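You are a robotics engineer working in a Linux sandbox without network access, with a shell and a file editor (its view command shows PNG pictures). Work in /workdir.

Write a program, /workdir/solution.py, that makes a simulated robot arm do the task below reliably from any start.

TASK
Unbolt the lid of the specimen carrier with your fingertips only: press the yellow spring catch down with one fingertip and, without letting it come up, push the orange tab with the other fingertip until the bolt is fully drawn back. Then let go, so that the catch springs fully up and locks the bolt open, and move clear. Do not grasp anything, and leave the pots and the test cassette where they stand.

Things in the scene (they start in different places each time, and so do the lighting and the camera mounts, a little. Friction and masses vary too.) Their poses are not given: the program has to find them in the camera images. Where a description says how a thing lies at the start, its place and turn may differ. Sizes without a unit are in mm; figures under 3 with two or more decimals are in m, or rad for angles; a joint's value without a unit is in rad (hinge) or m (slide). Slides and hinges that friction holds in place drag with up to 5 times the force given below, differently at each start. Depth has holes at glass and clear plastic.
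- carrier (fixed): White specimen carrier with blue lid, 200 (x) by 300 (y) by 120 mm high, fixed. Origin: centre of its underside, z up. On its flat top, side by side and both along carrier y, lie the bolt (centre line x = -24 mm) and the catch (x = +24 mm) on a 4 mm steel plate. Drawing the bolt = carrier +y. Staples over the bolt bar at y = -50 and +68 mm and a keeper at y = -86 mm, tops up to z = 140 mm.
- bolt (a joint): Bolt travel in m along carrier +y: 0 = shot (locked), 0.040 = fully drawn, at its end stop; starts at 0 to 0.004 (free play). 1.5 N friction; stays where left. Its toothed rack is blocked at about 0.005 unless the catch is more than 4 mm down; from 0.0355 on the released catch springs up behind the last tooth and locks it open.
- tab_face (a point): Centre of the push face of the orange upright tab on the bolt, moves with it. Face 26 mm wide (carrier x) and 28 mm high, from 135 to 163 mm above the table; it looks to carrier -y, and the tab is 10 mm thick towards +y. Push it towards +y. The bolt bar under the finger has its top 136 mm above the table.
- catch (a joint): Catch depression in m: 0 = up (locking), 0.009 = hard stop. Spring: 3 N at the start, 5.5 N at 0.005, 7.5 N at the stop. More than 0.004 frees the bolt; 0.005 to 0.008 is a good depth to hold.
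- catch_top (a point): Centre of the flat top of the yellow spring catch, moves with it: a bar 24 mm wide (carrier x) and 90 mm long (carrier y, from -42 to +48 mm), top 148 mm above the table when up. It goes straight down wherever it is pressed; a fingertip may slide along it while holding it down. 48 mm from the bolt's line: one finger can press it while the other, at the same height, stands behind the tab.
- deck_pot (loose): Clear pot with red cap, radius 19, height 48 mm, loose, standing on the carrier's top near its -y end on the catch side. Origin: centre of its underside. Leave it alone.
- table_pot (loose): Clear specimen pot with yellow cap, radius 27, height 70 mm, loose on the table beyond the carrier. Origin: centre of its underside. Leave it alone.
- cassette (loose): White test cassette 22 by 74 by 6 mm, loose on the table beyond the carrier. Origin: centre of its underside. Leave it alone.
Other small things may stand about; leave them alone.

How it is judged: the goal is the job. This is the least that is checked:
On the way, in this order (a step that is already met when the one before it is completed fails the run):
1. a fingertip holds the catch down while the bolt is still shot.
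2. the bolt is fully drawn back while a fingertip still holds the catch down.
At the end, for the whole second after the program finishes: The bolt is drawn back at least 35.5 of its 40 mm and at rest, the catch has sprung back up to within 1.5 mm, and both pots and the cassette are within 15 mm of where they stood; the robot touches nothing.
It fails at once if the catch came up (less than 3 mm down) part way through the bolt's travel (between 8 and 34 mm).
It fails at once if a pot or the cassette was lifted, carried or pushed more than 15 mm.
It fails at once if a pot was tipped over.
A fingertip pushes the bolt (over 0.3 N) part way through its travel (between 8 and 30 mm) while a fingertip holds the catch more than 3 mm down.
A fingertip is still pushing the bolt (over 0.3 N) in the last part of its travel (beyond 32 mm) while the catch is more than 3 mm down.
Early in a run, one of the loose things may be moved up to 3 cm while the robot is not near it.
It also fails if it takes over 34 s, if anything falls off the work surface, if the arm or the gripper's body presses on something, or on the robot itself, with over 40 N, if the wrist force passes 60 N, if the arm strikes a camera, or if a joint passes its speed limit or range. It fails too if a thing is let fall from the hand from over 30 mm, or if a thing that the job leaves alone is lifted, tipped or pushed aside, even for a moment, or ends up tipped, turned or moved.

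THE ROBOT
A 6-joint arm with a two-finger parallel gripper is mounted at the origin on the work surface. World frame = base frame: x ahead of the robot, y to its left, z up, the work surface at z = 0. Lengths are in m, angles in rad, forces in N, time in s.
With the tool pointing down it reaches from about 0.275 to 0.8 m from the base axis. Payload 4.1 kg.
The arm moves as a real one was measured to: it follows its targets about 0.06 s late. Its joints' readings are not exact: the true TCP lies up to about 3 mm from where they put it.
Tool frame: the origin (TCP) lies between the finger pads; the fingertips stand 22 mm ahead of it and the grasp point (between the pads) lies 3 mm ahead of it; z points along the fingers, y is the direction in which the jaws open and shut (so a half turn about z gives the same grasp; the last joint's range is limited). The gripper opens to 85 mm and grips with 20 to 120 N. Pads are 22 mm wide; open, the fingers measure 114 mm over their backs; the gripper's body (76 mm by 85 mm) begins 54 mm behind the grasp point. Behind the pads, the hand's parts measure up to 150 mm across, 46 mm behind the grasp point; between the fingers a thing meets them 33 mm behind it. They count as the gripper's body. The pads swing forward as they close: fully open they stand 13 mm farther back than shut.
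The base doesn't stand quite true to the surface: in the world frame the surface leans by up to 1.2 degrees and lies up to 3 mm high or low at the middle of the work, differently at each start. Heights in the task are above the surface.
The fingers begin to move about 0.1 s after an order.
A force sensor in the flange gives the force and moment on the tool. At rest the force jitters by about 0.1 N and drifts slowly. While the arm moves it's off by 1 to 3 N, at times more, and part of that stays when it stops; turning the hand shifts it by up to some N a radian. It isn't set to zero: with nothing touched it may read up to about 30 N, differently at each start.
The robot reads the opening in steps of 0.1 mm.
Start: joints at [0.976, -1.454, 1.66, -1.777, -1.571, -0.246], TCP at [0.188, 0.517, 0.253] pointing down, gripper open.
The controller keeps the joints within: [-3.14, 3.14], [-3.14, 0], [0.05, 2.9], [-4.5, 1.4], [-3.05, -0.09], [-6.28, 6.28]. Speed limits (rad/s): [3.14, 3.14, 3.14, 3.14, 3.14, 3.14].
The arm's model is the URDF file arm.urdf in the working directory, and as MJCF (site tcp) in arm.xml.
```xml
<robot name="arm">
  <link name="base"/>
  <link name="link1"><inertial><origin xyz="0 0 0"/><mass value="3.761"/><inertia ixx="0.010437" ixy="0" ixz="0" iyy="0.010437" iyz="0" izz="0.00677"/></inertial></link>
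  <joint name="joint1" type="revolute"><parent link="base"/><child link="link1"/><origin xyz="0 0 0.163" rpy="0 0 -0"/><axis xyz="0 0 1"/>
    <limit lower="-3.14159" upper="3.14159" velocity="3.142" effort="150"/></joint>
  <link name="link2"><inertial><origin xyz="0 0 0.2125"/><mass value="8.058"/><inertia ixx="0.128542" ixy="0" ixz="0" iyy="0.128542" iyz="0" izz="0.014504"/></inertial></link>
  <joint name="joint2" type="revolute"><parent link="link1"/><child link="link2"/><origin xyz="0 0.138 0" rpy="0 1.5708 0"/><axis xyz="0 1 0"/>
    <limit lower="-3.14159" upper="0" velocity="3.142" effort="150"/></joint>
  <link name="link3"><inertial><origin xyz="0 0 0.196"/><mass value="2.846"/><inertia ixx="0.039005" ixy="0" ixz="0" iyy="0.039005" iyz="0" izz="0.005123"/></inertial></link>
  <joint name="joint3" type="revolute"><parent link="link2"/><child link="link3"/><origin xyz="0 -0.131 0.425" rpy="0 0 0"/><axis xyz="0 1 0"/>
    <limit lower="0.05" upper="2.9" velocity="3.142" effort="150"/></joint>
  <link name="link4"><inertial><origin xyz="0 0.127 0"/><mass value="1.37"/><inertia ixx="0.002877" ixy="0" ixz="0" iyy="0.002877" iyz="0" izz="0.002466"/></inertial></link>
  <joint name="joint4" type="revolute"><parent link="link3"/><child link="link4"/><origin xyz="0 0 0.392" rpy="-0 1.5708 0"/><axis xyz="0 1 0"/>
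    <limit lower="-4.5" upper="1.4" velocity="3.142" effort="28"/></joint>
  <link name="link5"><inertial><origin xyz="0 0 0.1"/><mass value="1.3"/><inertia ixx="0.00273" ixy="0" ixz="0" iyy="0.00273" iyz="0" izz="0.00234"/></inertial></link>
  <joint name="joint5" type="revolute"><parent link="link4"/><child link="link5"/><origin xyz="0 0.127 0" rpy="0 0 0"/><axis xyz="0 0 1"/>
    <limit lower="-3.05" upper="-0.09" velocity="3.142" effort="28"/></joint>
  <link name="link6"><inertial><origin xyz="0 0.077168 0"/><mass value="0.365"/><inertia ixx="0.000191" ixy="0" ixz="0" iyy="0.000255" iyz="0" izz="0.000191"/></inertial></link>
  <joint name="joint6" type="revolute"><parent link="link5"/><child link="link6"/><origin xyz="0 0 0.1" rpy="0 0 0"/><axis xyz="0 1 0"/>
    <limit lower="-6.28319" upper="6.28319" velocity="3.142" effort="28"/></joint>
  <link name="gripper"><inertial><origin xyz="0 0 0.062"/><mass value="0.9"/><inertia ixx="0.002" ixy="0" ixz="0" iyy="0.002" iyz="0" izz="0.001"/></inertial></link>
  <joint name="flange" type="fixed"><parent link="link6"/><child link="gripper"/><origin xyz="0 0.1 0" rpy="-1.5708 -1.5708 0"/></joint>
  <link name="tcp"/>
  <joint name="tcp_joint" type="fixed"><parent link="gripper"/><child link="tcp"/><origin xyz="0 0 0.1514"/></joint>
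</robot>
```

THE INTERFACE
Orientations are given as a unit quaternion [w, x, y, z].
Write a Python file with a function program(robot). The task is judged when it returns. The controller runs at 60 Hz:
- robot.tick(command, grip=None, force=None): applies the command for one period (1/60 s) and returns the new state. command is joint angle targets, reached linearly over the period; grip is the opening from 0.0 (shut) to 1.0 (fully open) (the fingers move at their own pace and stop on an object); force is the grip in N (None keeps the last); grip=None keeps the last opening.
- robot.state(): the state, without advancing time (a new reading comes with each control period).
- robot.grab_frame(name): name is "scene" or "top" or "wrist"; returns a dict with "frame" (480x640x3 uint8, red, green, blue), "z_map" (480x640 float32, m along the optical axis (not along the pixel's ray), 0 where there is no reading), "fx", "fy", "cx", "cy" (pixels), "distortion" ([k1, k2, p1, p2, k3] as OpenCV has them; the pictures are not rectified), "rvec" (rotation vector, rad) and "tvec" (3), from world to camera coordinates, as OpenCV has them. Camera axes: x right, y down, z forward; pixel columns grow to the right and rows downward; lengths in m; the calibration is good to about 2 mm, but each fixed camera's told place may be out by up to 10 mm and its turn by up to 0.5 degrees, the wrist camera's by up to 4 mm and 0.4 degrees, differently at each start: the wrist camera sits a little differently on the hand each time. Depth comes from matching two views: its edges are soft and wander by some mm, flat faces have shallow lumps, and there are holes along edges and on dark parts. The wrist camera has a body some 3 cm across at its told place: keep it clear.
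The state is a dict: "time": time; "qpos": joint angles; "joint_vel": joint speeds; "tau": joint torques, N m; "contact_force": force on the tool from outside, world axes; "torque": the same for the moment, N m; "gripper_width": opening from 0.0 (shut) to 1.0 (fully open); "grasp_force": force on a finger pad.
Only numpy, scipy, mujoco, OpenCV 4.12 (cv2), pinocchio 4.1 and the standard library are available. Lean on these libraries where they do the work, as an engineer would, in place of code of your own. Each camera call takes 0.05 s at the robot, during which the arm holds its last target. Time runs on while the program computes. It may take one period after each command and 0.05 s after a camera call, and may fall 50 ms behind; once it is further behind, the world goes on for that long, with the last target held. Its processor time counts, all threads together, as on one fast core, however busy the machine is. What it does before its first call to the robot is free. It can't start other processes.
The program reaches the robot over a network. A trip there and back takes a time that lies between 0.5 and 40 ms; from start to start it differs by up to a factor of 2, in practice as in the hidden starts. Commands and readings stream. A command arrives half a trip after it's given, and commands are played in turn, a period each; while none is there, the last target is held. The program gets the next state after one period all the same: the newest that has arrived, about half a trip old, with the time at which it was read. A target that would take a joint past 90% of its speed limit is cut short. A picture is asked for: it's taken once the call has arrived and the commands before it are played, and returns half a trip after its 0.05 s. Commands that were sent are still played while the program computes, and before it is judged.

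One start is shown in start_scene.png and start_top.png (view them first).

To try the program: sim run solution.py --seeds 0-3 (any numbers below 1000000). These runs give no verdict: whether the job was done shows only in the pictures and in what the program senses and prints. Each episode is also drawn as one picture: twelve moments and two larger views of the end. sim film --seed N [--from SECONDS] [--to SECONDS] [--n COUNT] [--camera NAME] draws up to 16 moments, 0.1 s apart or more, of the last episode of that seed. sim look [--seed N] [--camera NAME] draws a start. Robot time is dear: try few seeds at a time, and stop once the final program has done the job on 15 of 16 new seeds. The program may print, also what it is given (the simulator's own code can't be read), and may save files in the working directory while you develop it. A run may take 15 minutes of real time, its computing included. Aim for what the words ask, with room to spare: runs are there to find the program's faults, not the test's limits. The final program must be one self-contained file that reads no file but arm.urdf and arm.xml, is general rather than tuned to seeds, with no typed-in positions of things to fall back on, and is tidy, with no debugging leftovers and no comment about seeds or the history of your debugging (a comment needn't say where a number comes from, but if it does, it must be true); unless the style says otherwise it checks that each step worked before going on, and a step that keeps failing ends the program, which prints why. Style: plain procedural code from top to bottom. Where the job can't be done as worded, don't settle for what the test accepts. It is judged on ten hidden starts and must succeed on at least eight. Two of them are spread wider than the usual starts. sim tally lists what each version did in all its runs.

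View /workdir/start_scene.png

View /workdir/start_top.png

```bash
cd /workdir; ls -la; cat arm.xml; sim --help; sim run --help; sim look --help; nproc
```

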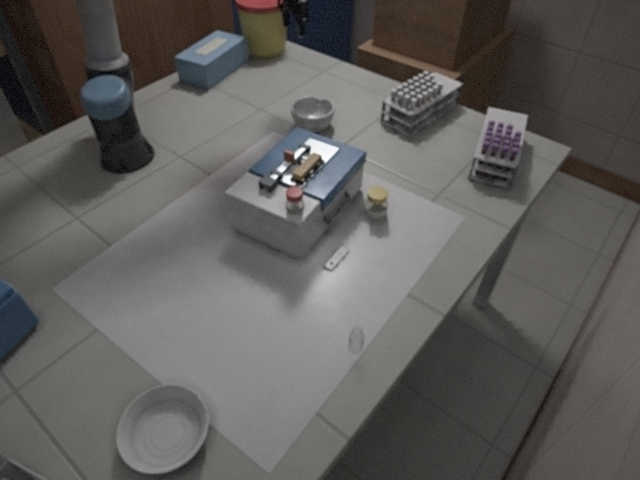

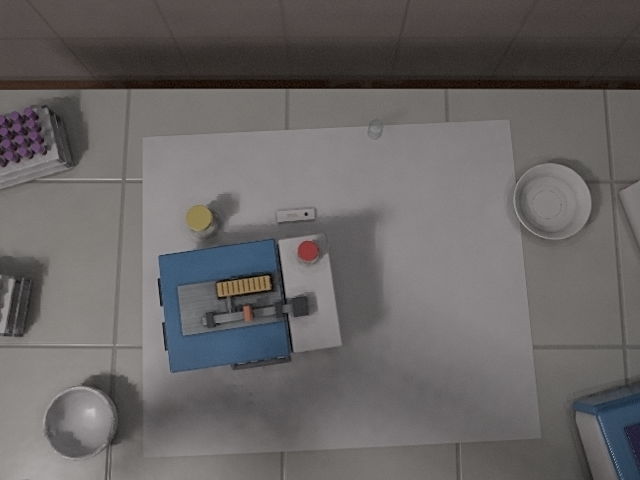

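```text
total 760
drwxr-xr-x  3 agent agent   4096 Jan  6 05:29 .
drwxr-xr-x 23 root  root    4096 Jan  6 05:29 ..
-rw-r--r--  1 agent agent   2853 Jan  1  1970 arm.urdf
-rw-r--r--  1 agent agent   1908 Jan  1  1970 arm.xml
drwxr-xr-x  2 agent agent   4096 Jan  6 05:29 pics
-rw-r--r--  1 agent agent 397418 Jan  1  1970 start_scene.png
-rw-r--r--  1 agent agent 355573 Jan  1  1970 start_top.png
<mujoco model="arm">
  <compiler angle="radian" eulerseq="XYZ"/>
  <worldbody>
    <body name="link1" pos="0 0 0.163" euler="0 0 -0">
      <joint name="joint1" axis="0 0 1" range="-3.14159 3.14159" armature="2.92"/>
      <inertial pos="0 0 0" mass="3.761" fullinertia="0.010437 0.010437 0.00677 0 0 0"/>
      <body name="link2" pos="0 0.138 0" euler="0 1.5708 0">
        <joint name="joint2" axis="0 1 0" range="-3.14159 0" armature="2.92"/>
        <inertial pos="0 0 0.2125" mass="8.058" fullinertia="0.128542 0.128542 0.014504 0 0 0"/>
        <body name="link3" pos="0 -0.131 0.425" euler="0 0 0">
          <joint name="joint3" axis="0 1 0" range="0.05 2.9" armature="2.59"/>
          <inertial pos="0 0 0.196" mass="2.846" fullinertia="0.039005 0.039005 0.005123 0 0 0"/>
          <body name="link4" pos="0 0 0.392" euler="-0 1.5708 0">
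            <joint name="joint4" axis="0 1 0" range="-4.5 1.4" armature="0.302"/>
            <inertial pos="0 0.127 0" mass="1.37" fullinertia="0.002877 0.002877 0.002466 0 0 0"/>
            <body name="link5" pos="0 0.127 0" euler="0 0 0">
              <joint name="joint5" axis="0 0 1" range="-3.05 -0.09" armature="0.297"/>
              <inertial pos="0 0 0.1" mass="1.3" fullinertia="0.00273 0.00273 0.00234 0 0 0"/>
              <body name="link6" pos="0 0 0.1" euler="0 0 0">
                <joint name="joint6" axis="0 1 0" range="-6.28319 6.28319" armature="0.292"/>
                <inertial pos="0 0.077168 0" mass="0.365" fullinertia="0.000191 0.000255 0.000191 0 0 0"/>
                <body name="gripper" pos="0 0.1 0" euler="-1.5708 -1.5708 0">
                  <inertial pos="0 0 0.062" mass="0.9" diaginertia="0.002 0.002 0.001"/>
                  <site name="tcp" pos="0 0 0.1514"/>
                </body>
              </body>
            </body>
          </body>
        </body>
      </body>
    </body>
  </worldbody>
</mujoco>usage: sim [-h] {run,look,film,tally} ...

positional arguments:
  {run,look,film,tally}

options:
  -h, --help            show this help message and exit
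usage: sim run [-h] [--seeds SEEDS] [--film] program

positional arguments:
  program

options:
  -h, --help     show this help message and exit
  --seeds SEEDS
  --film
usage: sim look [-h] [--seed SEED] [--camera CAMERA]

options:
  -h, --help       show this help message and exit
  --seed SEED
  --camera CAMERA
4
```

```bash
cd /workdir; for s in 1 2 3 4 5 6; do sim look --seed $s --camera top; done; sim look --seed 1 --camera wrist; ls pics; sim film --help
```

```text
picture: /workdir/pics/look_1.png
picture: /workdir/pics/look_2.png
picture: /workdir/pics/look_3.png
picture: /workdir/pics/look_4.png
picture: /workdir/pics/look_5.png
picture: /workdir/pics/look_6.png
picture: /workdir/pics/look_7.png
look_1.png
look_2.png
look_3.png
look_4.png
look_5.png
look_6.png
look_7.png
usage: sim film [-h] [--seed SEED] [--from START] [--to STOP] [--n N]
                [--camera CAMERA]

options:
  -h, --help       show this help message and exit
  --seed SEED
  --from START
  --to STOP
  --n N
  --camera CAMERA
```

```bash
cd /workdir; python -c "
import cv2,numpy as np
im=[cv2.imread(f'pics/look_{i}.png') for i in range(1,7)]
print(im[0].shape)
cv2.imwrite('m.png',np.vstack([np.hstack(im[:3]),np.hstack(im[3:])]))"
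```

View /workdir/m.png

View /workdir/pics/look_7.png

```text
(480, 640, 3)
```

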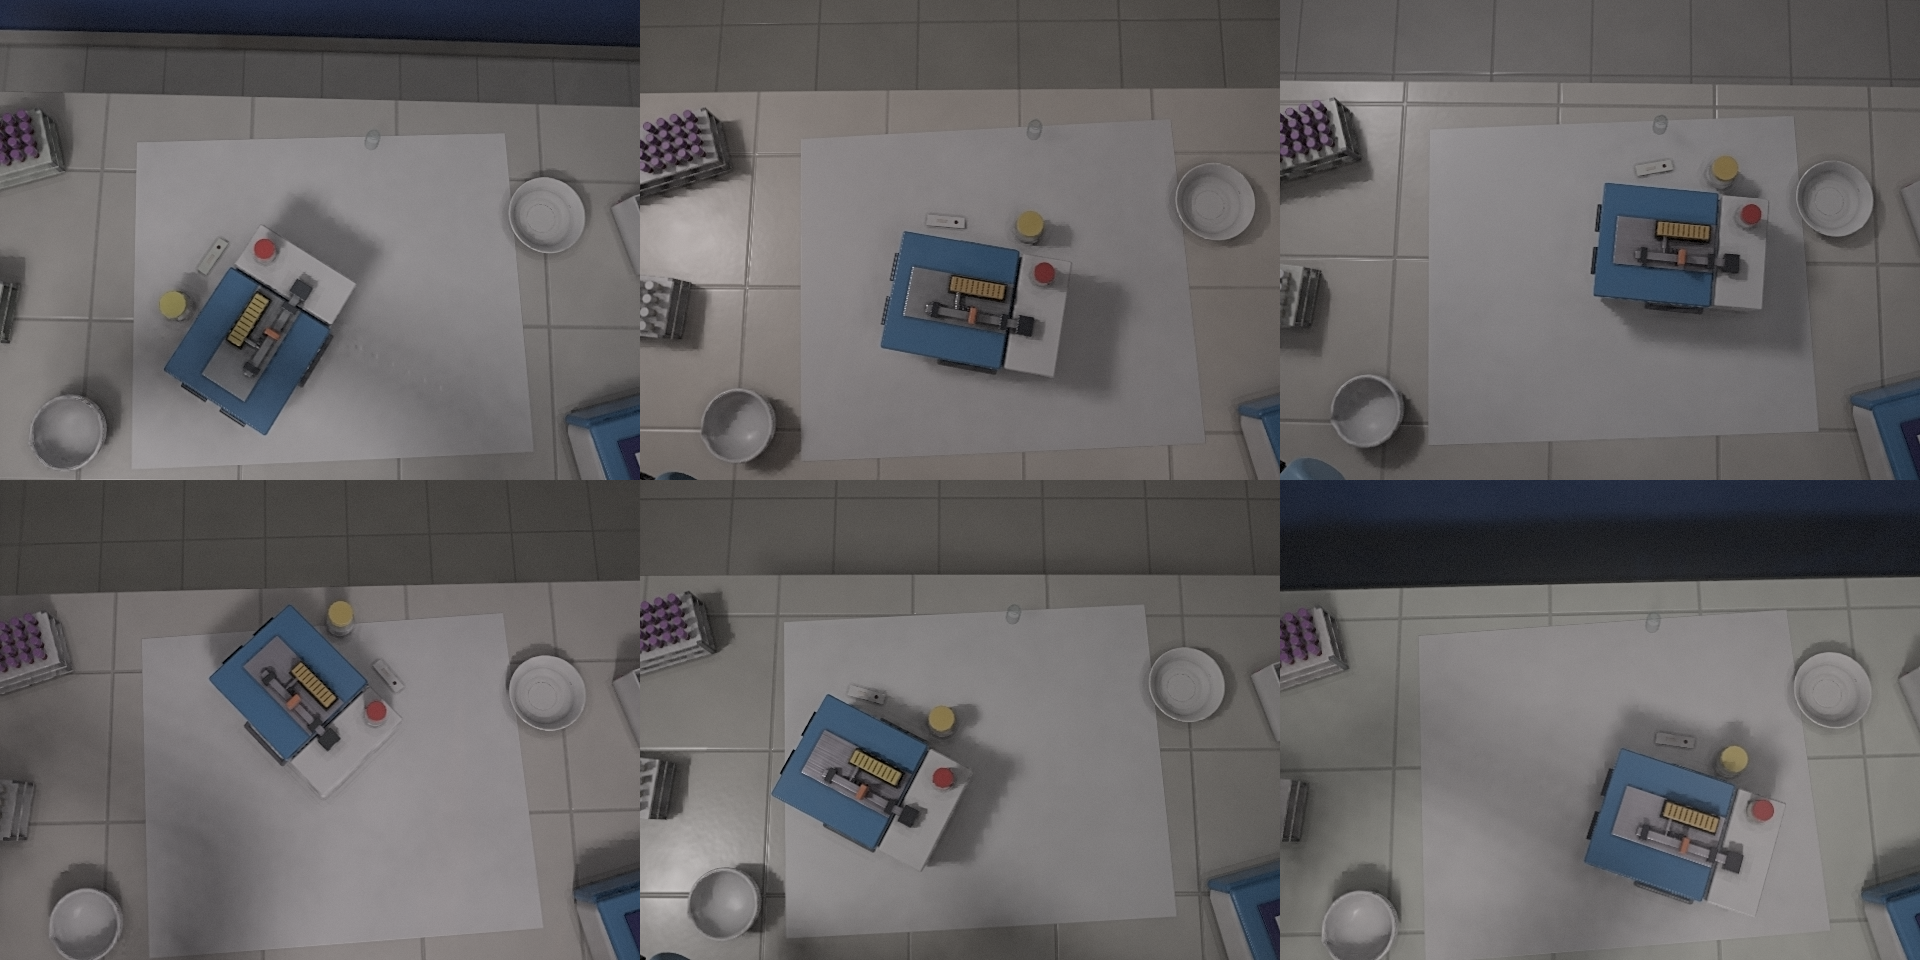

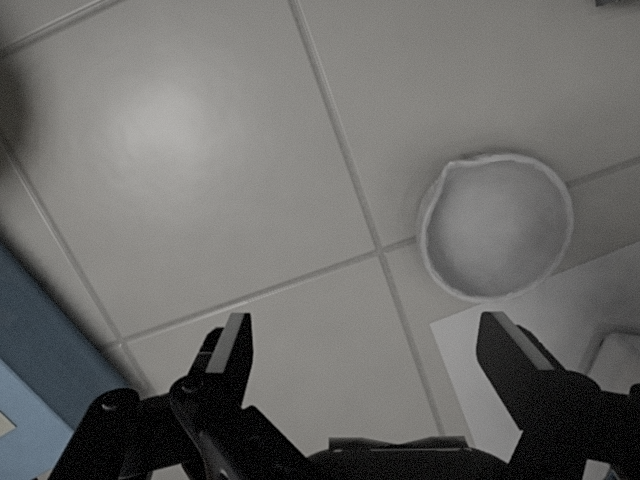

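```bash
cd /workdir; mkdir -p data; cat > grab.py <<'E'
import pickle, numpy as np, os
def program(robot):
    s=robot.state()
    d={n:robot.grab_frame(n) for n in ("top","scene","wrist")}
    d["s"]=s
    k=len(os.listdir("data"))
    pickle.dump(d,open(f"data/g_{int(abs(d['top']['tvec'][0])*1e6)}.pkl","wb"))
    print(s)
    for n in ("top","scene","wrist"):
        print(n,{k:v for k,v in d[n].items() if k not in("frame","z_map")})
E
sim run grab.py --seeds 1-4; ls data
```

```text
seed 1: ran (1.48 s)
  peaks (forces smoothed over 0.04 s; joint_speed as a share of its limit): {'wrist_N': 0.02, 'joint_speed': 0.0}
  printed:
    {'time': 0.0, 'qpos': array([ 0.9759  , -1.453488,  1.660008, -1.777308, -1.5708  , -0.246096]), 'joint_vel': array([-0.0001656 ,  0.00011696, -0.00076289,  0.00045547,  0.00108997,
            0.00106963]), 'tau': array([-5.08683564e-01, -2.74741827e+01, -2.26886151e+01, -2.55858392e+00,
            1.36191411e-02,  3.22959628e-02]), 'contact_force': array([ 0.59088386, -5.20788902, -2.17560607]), 'torque': array([-0.04429731,  0.02648913, -0.05565751]), 'grasp_force': 0.0, 'gripper_width': 1.0001405152224825}
    top {'fx': 644.6356709461286, 'fy': 644.6356709461286, 'cx': 324.0584310334275, 'cy': 231.4361921441016, 'distortion': array([-0.0262094,  0.       ,  0.       ,  0.       ,  0.       ]), 'rvec': array([ 2.1605339 , -2.12439143,  0.20999486]), 'tvec': array([0.01161299, 0.66015192, 1.13476346])}
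    scene {'fx': 474.4806939376574, 'fy': 474.4806939376574, 'cx': 314.4586808557615, 'cy': 238.2022033863045, 'distortion': array([-0.04048778,  0.        ,  0.        ,  0.        ,  0.        ]), 'rvec': array([ 2.26398449,  0.79413724, -0.35575611]), 'tvec': array([-0.52785888, -0.21795897,  1.33441814])}
    wrist {'fx': 392.3099664635762, 'fy': 392.3099664635762, 'cx': 319.1001838551863, 'cy': 234.6068849955126, 'distortion': array([-0.04913314,  0.        ,  0.        ,  0.        ,  0.        ]), 'rvec': array([-2.78921323,  0.49126732,  0.07735446]), 'tvec': array([0.01969186, 0.48432865, 0.54880533])}
seed 2: ran (1.47 s)
  peaks (forces smoothed over 0.04 s; joint_speed as a share of its limit): {'wrist_N': 0.02, 'joint_speed': 0.0}
  printed:
    {'time': 0.0, 'qpos': array([ 0.975924, -1.453488,  1.66002 , -1.777296, -1.570812, -0.246072]), 'joint_vel': array([ 6.16223903e-05, -5.60015382e-04,  3.59856535e-04,  3.26759065e-04,
           -1.69721397e-05, -5.84603405e-04]), 'tau': array([ 9.83334646e-02, -2.84253755e+01, -2.25673949e+01, -2.52594767e+00,
           -8.19082399e-03, -2.50204192e-02]), 'contact_force': array([-0.22327588, -1.64787781, -7.31264599]), 'torque': array([ 0.06221573,  0.10074924, -0.0229537 ]), 'grasp_force': 0.0, 'gripper_width': 1.0001405152224825}
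    top {'fx': 644.6356709461286, 'fy': 644.6356709461286, 'cx': 324.0584310334275, 'cy': 231.4361921441016, 'distortion': array([-0.0262094,  0.       ,  0.       ,  0.       ,  0.       ]), 'rvec': array([ 2.09942583, -2.10462081,  0.14996922]), 'tvec': array([0.05575999, 0.65503752, 1.12703115])}
    scene {'fx': 474.4806939376574, 'fy': 474.4806939376574, 'cx': 314.4586808557615, 'cy': 238.2022033863045, 'distortion': array([-0.04048778,  0.        ,  0.        ,  0.        ,  0.        ]), 'rvec': array([ 2.21115307,  0.81158811, -0.3141632 ]), 'tvec': array([-0.53247135, -0.1846073 ,  1.31071598])}
    wrist {'fx': 392.3099664635762, 'fy': 392.3099664635762, 'cx': 319.1001838551863, 'cy': 234.6068849955126, 'distortion': array([-0.04913314,  0.        ,  0.        ,  0.        ,  0.        ]), 'rvec': array([-2.78921328,  0.49126704,  0.07735442]), 'tvec': array([0.01970012, 0.48432804, 0.54880306])}
seed 3: ran (1.47 s)
  peaks (forces smoothed over 0.04 s; joint_speed as a share of its limit): {'wrist_N': 0.02, 'joint_speed': 0.0}
  printed:
    {'time': 0.0, 'qpos': array([ 0.975912, -1.453488,  1.659996, -1.777296, -1.570764, -0.246096]), 'joint_vel': array([-0.00031186,  0.00044003, -0.00010707,  0.00075321,  0.00020999,
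           -0.00067872]), 'tau': array([ 6.14761587e-01, -2.85689629e+01, -2.25578623e+01, -2.48278843e+00,
            3.77004896e-02, -5.02085785e-03]), 'contact_force': array([2.50025107, 0.26555138, 0.77180882]), 'torque': array([-0.00039044, -0.03397595, -0.00923168]), 'grasp_force': 0.0, 'gripper_width': 1.0001405152224825}
    top {'fx': 644.6356709461286, 'fy': 644.6356709461286, 'cx': 324.0584310334275, 'cy': 231.4361921441016, 'distortion': array([-0.0262094,  0.       ,  0.       ,  0.       ,  0.       ]), 'rvec': array([ 2.14674018, -2.11819132,  0.16064288]), 'tvec': array([0.0115701 , 0.63721514, 1.17007562])}
    scene {'fx': 474.4806939376574, 'fy': 474.4806939376574, 'cx': 314.4586808557615, 'cy': 238.2022033863045, 'distortion': array([-0.04048778,  0.        ,  0.        ,  0.        ,  0.        ]), 'rvec': array([ 2.22987196,  0.84299366, -0.32779445]), 'tvec': array([-0.50876479, -0.21398152,  1.32306161])}
    wrist {'fx': 392.3099664635762, 'fy': 392.3099664635762, 'cx': 319.1001838551863, 'cy': 234.6068849955126, 'distortion': array([-0.04913314,  0.        ,  0.        ,  0.        ,  0.        ]), 'rvec': array([-2.78921368,  0.49126727,  0.07735412]), 'tvec': array([0.01969173, 0.4843292 , 0.54880568])}
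seed 4: ran (1.48 s)
  peaks (forces smoothed over 0.04 s; joint_speed as a share of its limit): {'wrist_N': 0.02, 'joint_speed': 0.0}
  printed:
    {'time': 0.0, 'qpos': array([ 0.975912, -1.453488,  1.660008, -1.777284, -1.570788, -0.246096]), 'joint_vel': array([ 9.26412067e-06,  4.43234872e-04, -2.79887161e-05, -7.74547266e-04,
           -1.47596309e-04, -1.20759758e-04]), 'tau': array([-3.61679231e-01, -2.75610702e+01, -2.27124037e+01, -2.54981150e+00,
           -4.38773898e-02, -1.90650977e-02]), 'contact_force': array([-6.53511843, -0.79729713, -1.83266358]), 'torque': array([-0.00214682,  0.20118223, -0.06118379]), 'grasp_force': 0.0, 'gripper_width': 1.0001405152224825}
    top {'fx': 644.6356709461286, 'fy': 644.6356709461286, 'cx': 324.0584310334275, 'cy': 231.4361921441016, 'distortion': array([-0.0262094,  0.       ,  0.       ,  0.       ,  0.       ]), 'rvec': array([ 2.10047541, -2.16597971,  0.18360959]), 'tvec': array([0.0392967 , 0.67115601, 1.15654535])}
    scene {'fx': 474.4806939376574, 'fy': 474.4806939376574, 'cx': 314.4586808557615, 'cy': 238.2022033863045, 'distortion': array([-0.04048778,  0.        ,  0.        ,  0.        ,  0.        ]), 'rvec': array([ 2.16207386,  0.88594151, -0.39406704]), 'tvec': array([-0.46213096, -0.18238465,  1.38400642])}
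    wrist {'fx': 392.3099664635762, 'fy': 392.3099664635762, 'cx': 319.1001838551863, 'cy': 234.6068849955126, 'distortion': array([-0.04913314,  0.        ,  0.        ,  0.        ,  0.        ]), 'rvec': array([-2.7892134 ,  0.49126747,  0.07735454]), 'tvec': array([0.01969079, 0.48432876, 0.54880545])}
4 run
g_11570.pkl
g_11612.pkl
g_39296.pkl
g_55759.pkl
```

```bash
cd /workdir; cat > a.py <<'E'
import pickle,glob,cv2,numpy as np,mujoco
np.set_printoptions(precision=4,suppress=True)
m=mujoco.MjModel.from_xml_path("arm.xml");d=mujoco.MjData(m)
rows=[]
for f in sorted(glob.glob("data/g_*")):
    D=pickle.load(open(f,"rb"))
    d.qpos[:]=D["s"]["qpos"];mujoco.mj_kinematics(m,d)
    R=d.site_xmat[0].reshape(3,3);p=d.site_xpos[0]
    for n in("top","scene","wrist"):
        c=D[n];Rc=cv2.Rodrigues(c["rvec"])[0];C=-Rc.T@c["tvec"]
        print(n,C)
    print("cam in tool",R.T@(C-p),"\n",R.T@Rc.T,"\n",R,p)
    c=D["top"];Rc=cv2.Rodrigues(c["rvec"])[0]
    K=np.array([[c["fx"],0,c["cx"]],[0,c["fy"],c["cy"]],[0,0,1]])
    uv=np.stack(np.meshgrid(np.arange(640.),np.arange(480.)),-1).reshape(-1,1,2)
    n=cv2.undistortPoints(uv,K,c["distortion"]).reshape(480,640,2)
    P=(np.dstack([n,np.ones((480,640))])*c["z_map"][...,None]-c["tvec"])@Rc
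    h=cv2.applyColorMap(np.clip(P[...,2]/0.18*255,0,255).astype(np.uint8),cv2.COLORMAP_TURBO);h[c["z_map"]==0]=0
    hsv=cv2.cvtColor(c["frame"],cv2.COLOR_RGB2HSV)
    w=cv2.applyColorMap(np.clip(D["wrist"]["z_map"]/0.4*255,0,255).astype(np.uint8),cv2.COLORMAP_TURBO)
    rows.append(np.hstack([c["frame"][...,::-1],h,w]))
cv2.imwrite("m.png",np.vstack(rows[:3]))
E
python a.py
```

View /workdir/m.png

```text
top [0.4411 0.0057 1.2572]
scene [ 1.0868 -0.4913  0.7954]
wrist [0.1966 0.5987 0.3729]
cam in tool [ 0.0798 -0.0198 -0.1196] 
 [[ 0.0001 -0.9514 -0.308 ]
 [ 1.      0.0001  0.0002]
 [-0.0002 -0.308   0.9514]] 
 [[ 0.3418  0.9398 -0.    ]
 [ 0.9398 -0.3418  0.    ]
 [-0.     -0.     -1.    ]] [0.1879 0.5169 0.2533]
top [0.4562 0.0494 1.2301]
scene [ 1.1119 -0.4948  0.791 ]
wrist [0.1966 0.5987 0.3729]
cam in tool [ 0.0799 -0.0198 -0.1196] 
 [[ 0.0001 -0.9514 -0.308 ]
 [ 1.      0.0001  0.0002]
 [-0.0001 -0.308   0.9514]] 
 [[ 0.3418  0.9398 -0.    ]
 [ 0.9398 -0.3418 -0.    ]
 [-0.      0.     -1.    ]] [0.188  0.5169 0.2533]
top [0.4669 0.024  1.2534]
scene [ 1.1364 -0.4959  0.7905]
wrist [0.1966 0.5987 0.3729]
cam in tool [ 0.0799 -0.0198 -0.1196] 
 [[ 0.0001 -0.9514 -0.308 ]
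 [ 1.      0.0001  0.0002]
 [-0.0002 -0.308   0.9514]] 
 [[ 0.3418  0.9398 -0.    ]
 [ 0.9398 -0.3418 -0.    ]
 [-0.     -0.     -1.    ]] [0.1879 0.5169 0.2533]
top [0.4329 0.0004 1.2309]
scene [ 1.0813 -0.4991  0.7857]
wrist [0.1966 0.5987 0.3729]
cam in tool [ 0.0799 -0.0198 -0.1196] 
 [[ 0.0001 -0.9514 -0.308 ]
 [ 1.      0.0001  0.0002]
 [-0.0001 -0.308   0.9514]] 
 [[ 0.3418  0.9398 -0.    ]
 [ 0.9398 -0.3418 -0.    ]
 [-0.      0.     -1.    ]] [0.1879 0.5169 0.2533]
```

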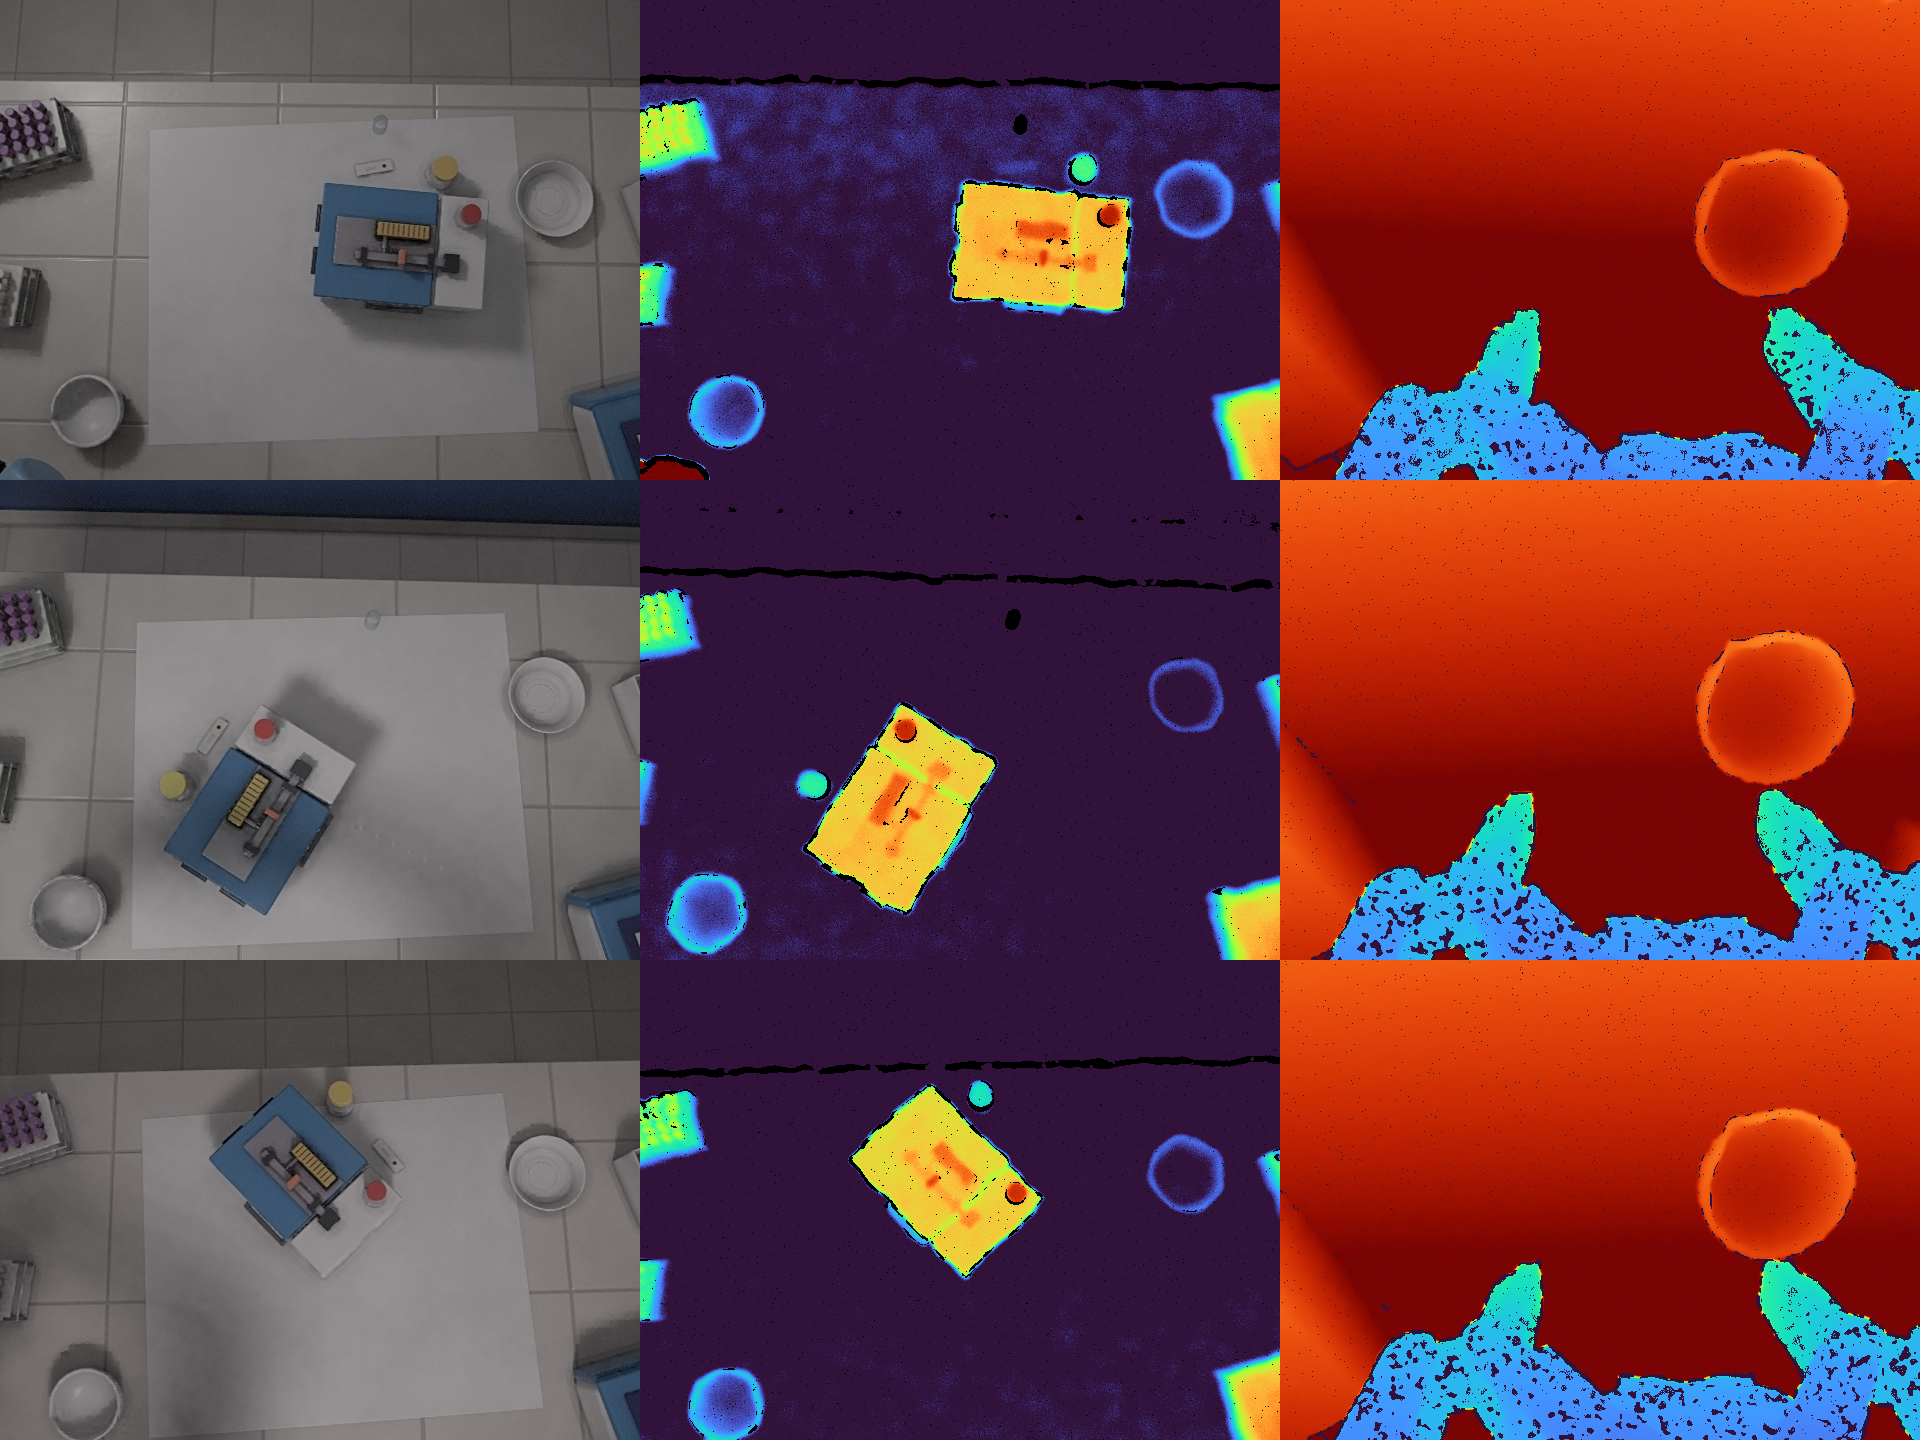

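```bash
cd /workdir; cat > b.py <<'E'
import pickle,glob,cv2,numpy as np
rows=[]
for f in ["start_top.png"]+[f"pics/look_{i}.png" for i in range(1,7)]:
    im=cv2.imread(f);hsv=cv2.cvtColor(im,cv2.COLOR_BGR2HSV)
    m=(hsv[...,1]>80)&(hsv[...,2]>60)&((hsv[...,0]<40)|(hsv[...,0]>170))
    m[:100]=0
    n,l,st,c=cv2.connectedComponentsWithStats(m.astype(np.uint8))
    print(f)
    for i in range(1,n):
        if st[i,4]>50: print("  ",c[i].round(),st[i,4],np.percentile(hsv[l==i],[10,50,90],axis=0).T.tolist())
E
python b.py
```

```text
start_top.png
   [199. 218.] 459 [[23.0, 23.0, 23.0], [87.80000000000001, 110.0, 113.0], [136.8, 141.0, 144.0]]
   [308. 250.] 334 [[0.0, 0.0, 1.0], [105.0, 143.0, 150.0], [108.0, 131.0, 137.7]]
   [243. 286.] 690 [[17.0, 18.0, 18.0], [86.0, 103.0, 143.0], [92.0, 135.0, 147.0]]
   [247. 312.] 105 [[7.0, 8.0, 8.0], [84.4, 105.0, 115.0], [78.8, 129.0, 142.0]]
pics/look_1.png
   [264. 248.] 327 [[0.0, 0.0, 179.0], [103.6, 138.0, 145.0], [114.0, 131.0, 137.0]]
   [172. 304.] 439 [[25.0, 26.0, 26.0], [87.0, 102.0, 104.0], [128.0, 133.0, 138.0]]
   [248. 319.] 598 [[21.0, 22.0, 22.0], [85.0, 96.0, 138.30000000000007], [75.0, 113.0, 134.0]]
   [272. 333.] 93 [[7.0, 8.0, 8.0], [85.2, 100.0, 113.0], [75.2, 115.0, 125.0]]
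pics/look_2.png
   [390. 224.] 468 [[21.0, 21.0, 22.0], [88.7, 114.0, 118.0], [118.0, 121.0, 124.0]]
   [404. 272.] 329 [[0.0, 0.0, 179.0], [105.80000000000001, 137.0, 145.0], [82.0, 95.0, 101.0]]
   [338. 288.] 700 [[16.0, 17.0, 17.0], [87.0, 105.0, 136.0], [80.0, 111.0, 119.0]]
   [333. 315.] 95 [[7.0, 8.0, 8.0], [86.4, 106.0, 118.60000000000001], [70.4, 113.0, 123.0]]
pics/look_3.png
   [445. 168.] 445 [[20.0, 21.0, 21.0], [89.0, 112.0, 116.0], [115.4, 121.0, 123.0]]
   [471. 214.] 308 [[0.0, 179.0, 179.0], [107.0, 136.0, 145.0], [82.0, 97.0, 102.0]]
   [403. 231.] 608 [[17.0, 17.0, 18.0], [87.0, 103.0, 136.30000000000007], [82.0, 109.0, 120.0]]
   [402. 257.] 89 [[6.800000000000001, 8.0, 8.0], [86.0, 102.0, 118.0], [72.0, 113.0, 118.2]]
pics/look_4.png
   [340. 133.] 418 [[21.0, 21.0, 22.0], [88.0, 110.0, 114.0], [129.0, 132.0, 134.0]]
   [313. 205.] 616 [[18.0, 18.0, 19.0], [85.0, 98.0, 146.5], [78.5, 124.0, 132.0]]
   [293. 220.] 100 [[6.0, 7.0, 8.0], [85.8, 104.0, 119.0], [84.7, 128.0, 135.0]]
   [376. 231.] 304 [[0.0, 0.0, 179.0], [100.3, 131.0, 138.0], [103.0, 121.0, 126.0]]
pics/look_5.png
   [302. 238.] 441 [[21.0, 22.0, 22.0], [87.0, 110.0, 113.0], [129.0, 133.0, 135.0]]
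   [235. 287.] 548 [[21.0, 22.0, 22.0], [86.0, 96.0, 142.0], [85.0, 133.0, 141.0]]
   [303. 297.] 322 [[0.0, 0.0, 0.0], [100.0, 134.5, 142.0], [94.0, 111.0, 117.0]]
   [222. 311.] 98 [[6.0, 8.0, 8.0], [88.0, 105.0, 117.0], [72.7, 123.5, 135.0]]
pics/look_6.png
   [454. 278.] 376 [[22.0, 22.0, 23.0], [85.0, 91.0, 93.0], [119.0, 143.0, 146.0]]
   [483. 330.] 326 [[0.0, 0.0, 179.0], [90.0, 111.0, 115.0], [112.5, 127.0, 131.0]]
   [411. 337.] 536 [[18.0, 18.0, 18.0], [85.0, 90.0, 123.0], [96.5, 135.5, 145.0]]
   [404. 365.] 77 [[6.0, 7.0, 8.0], [84.6, 95.0, 104.0], [101.2, 134.0, 140.0]]
```

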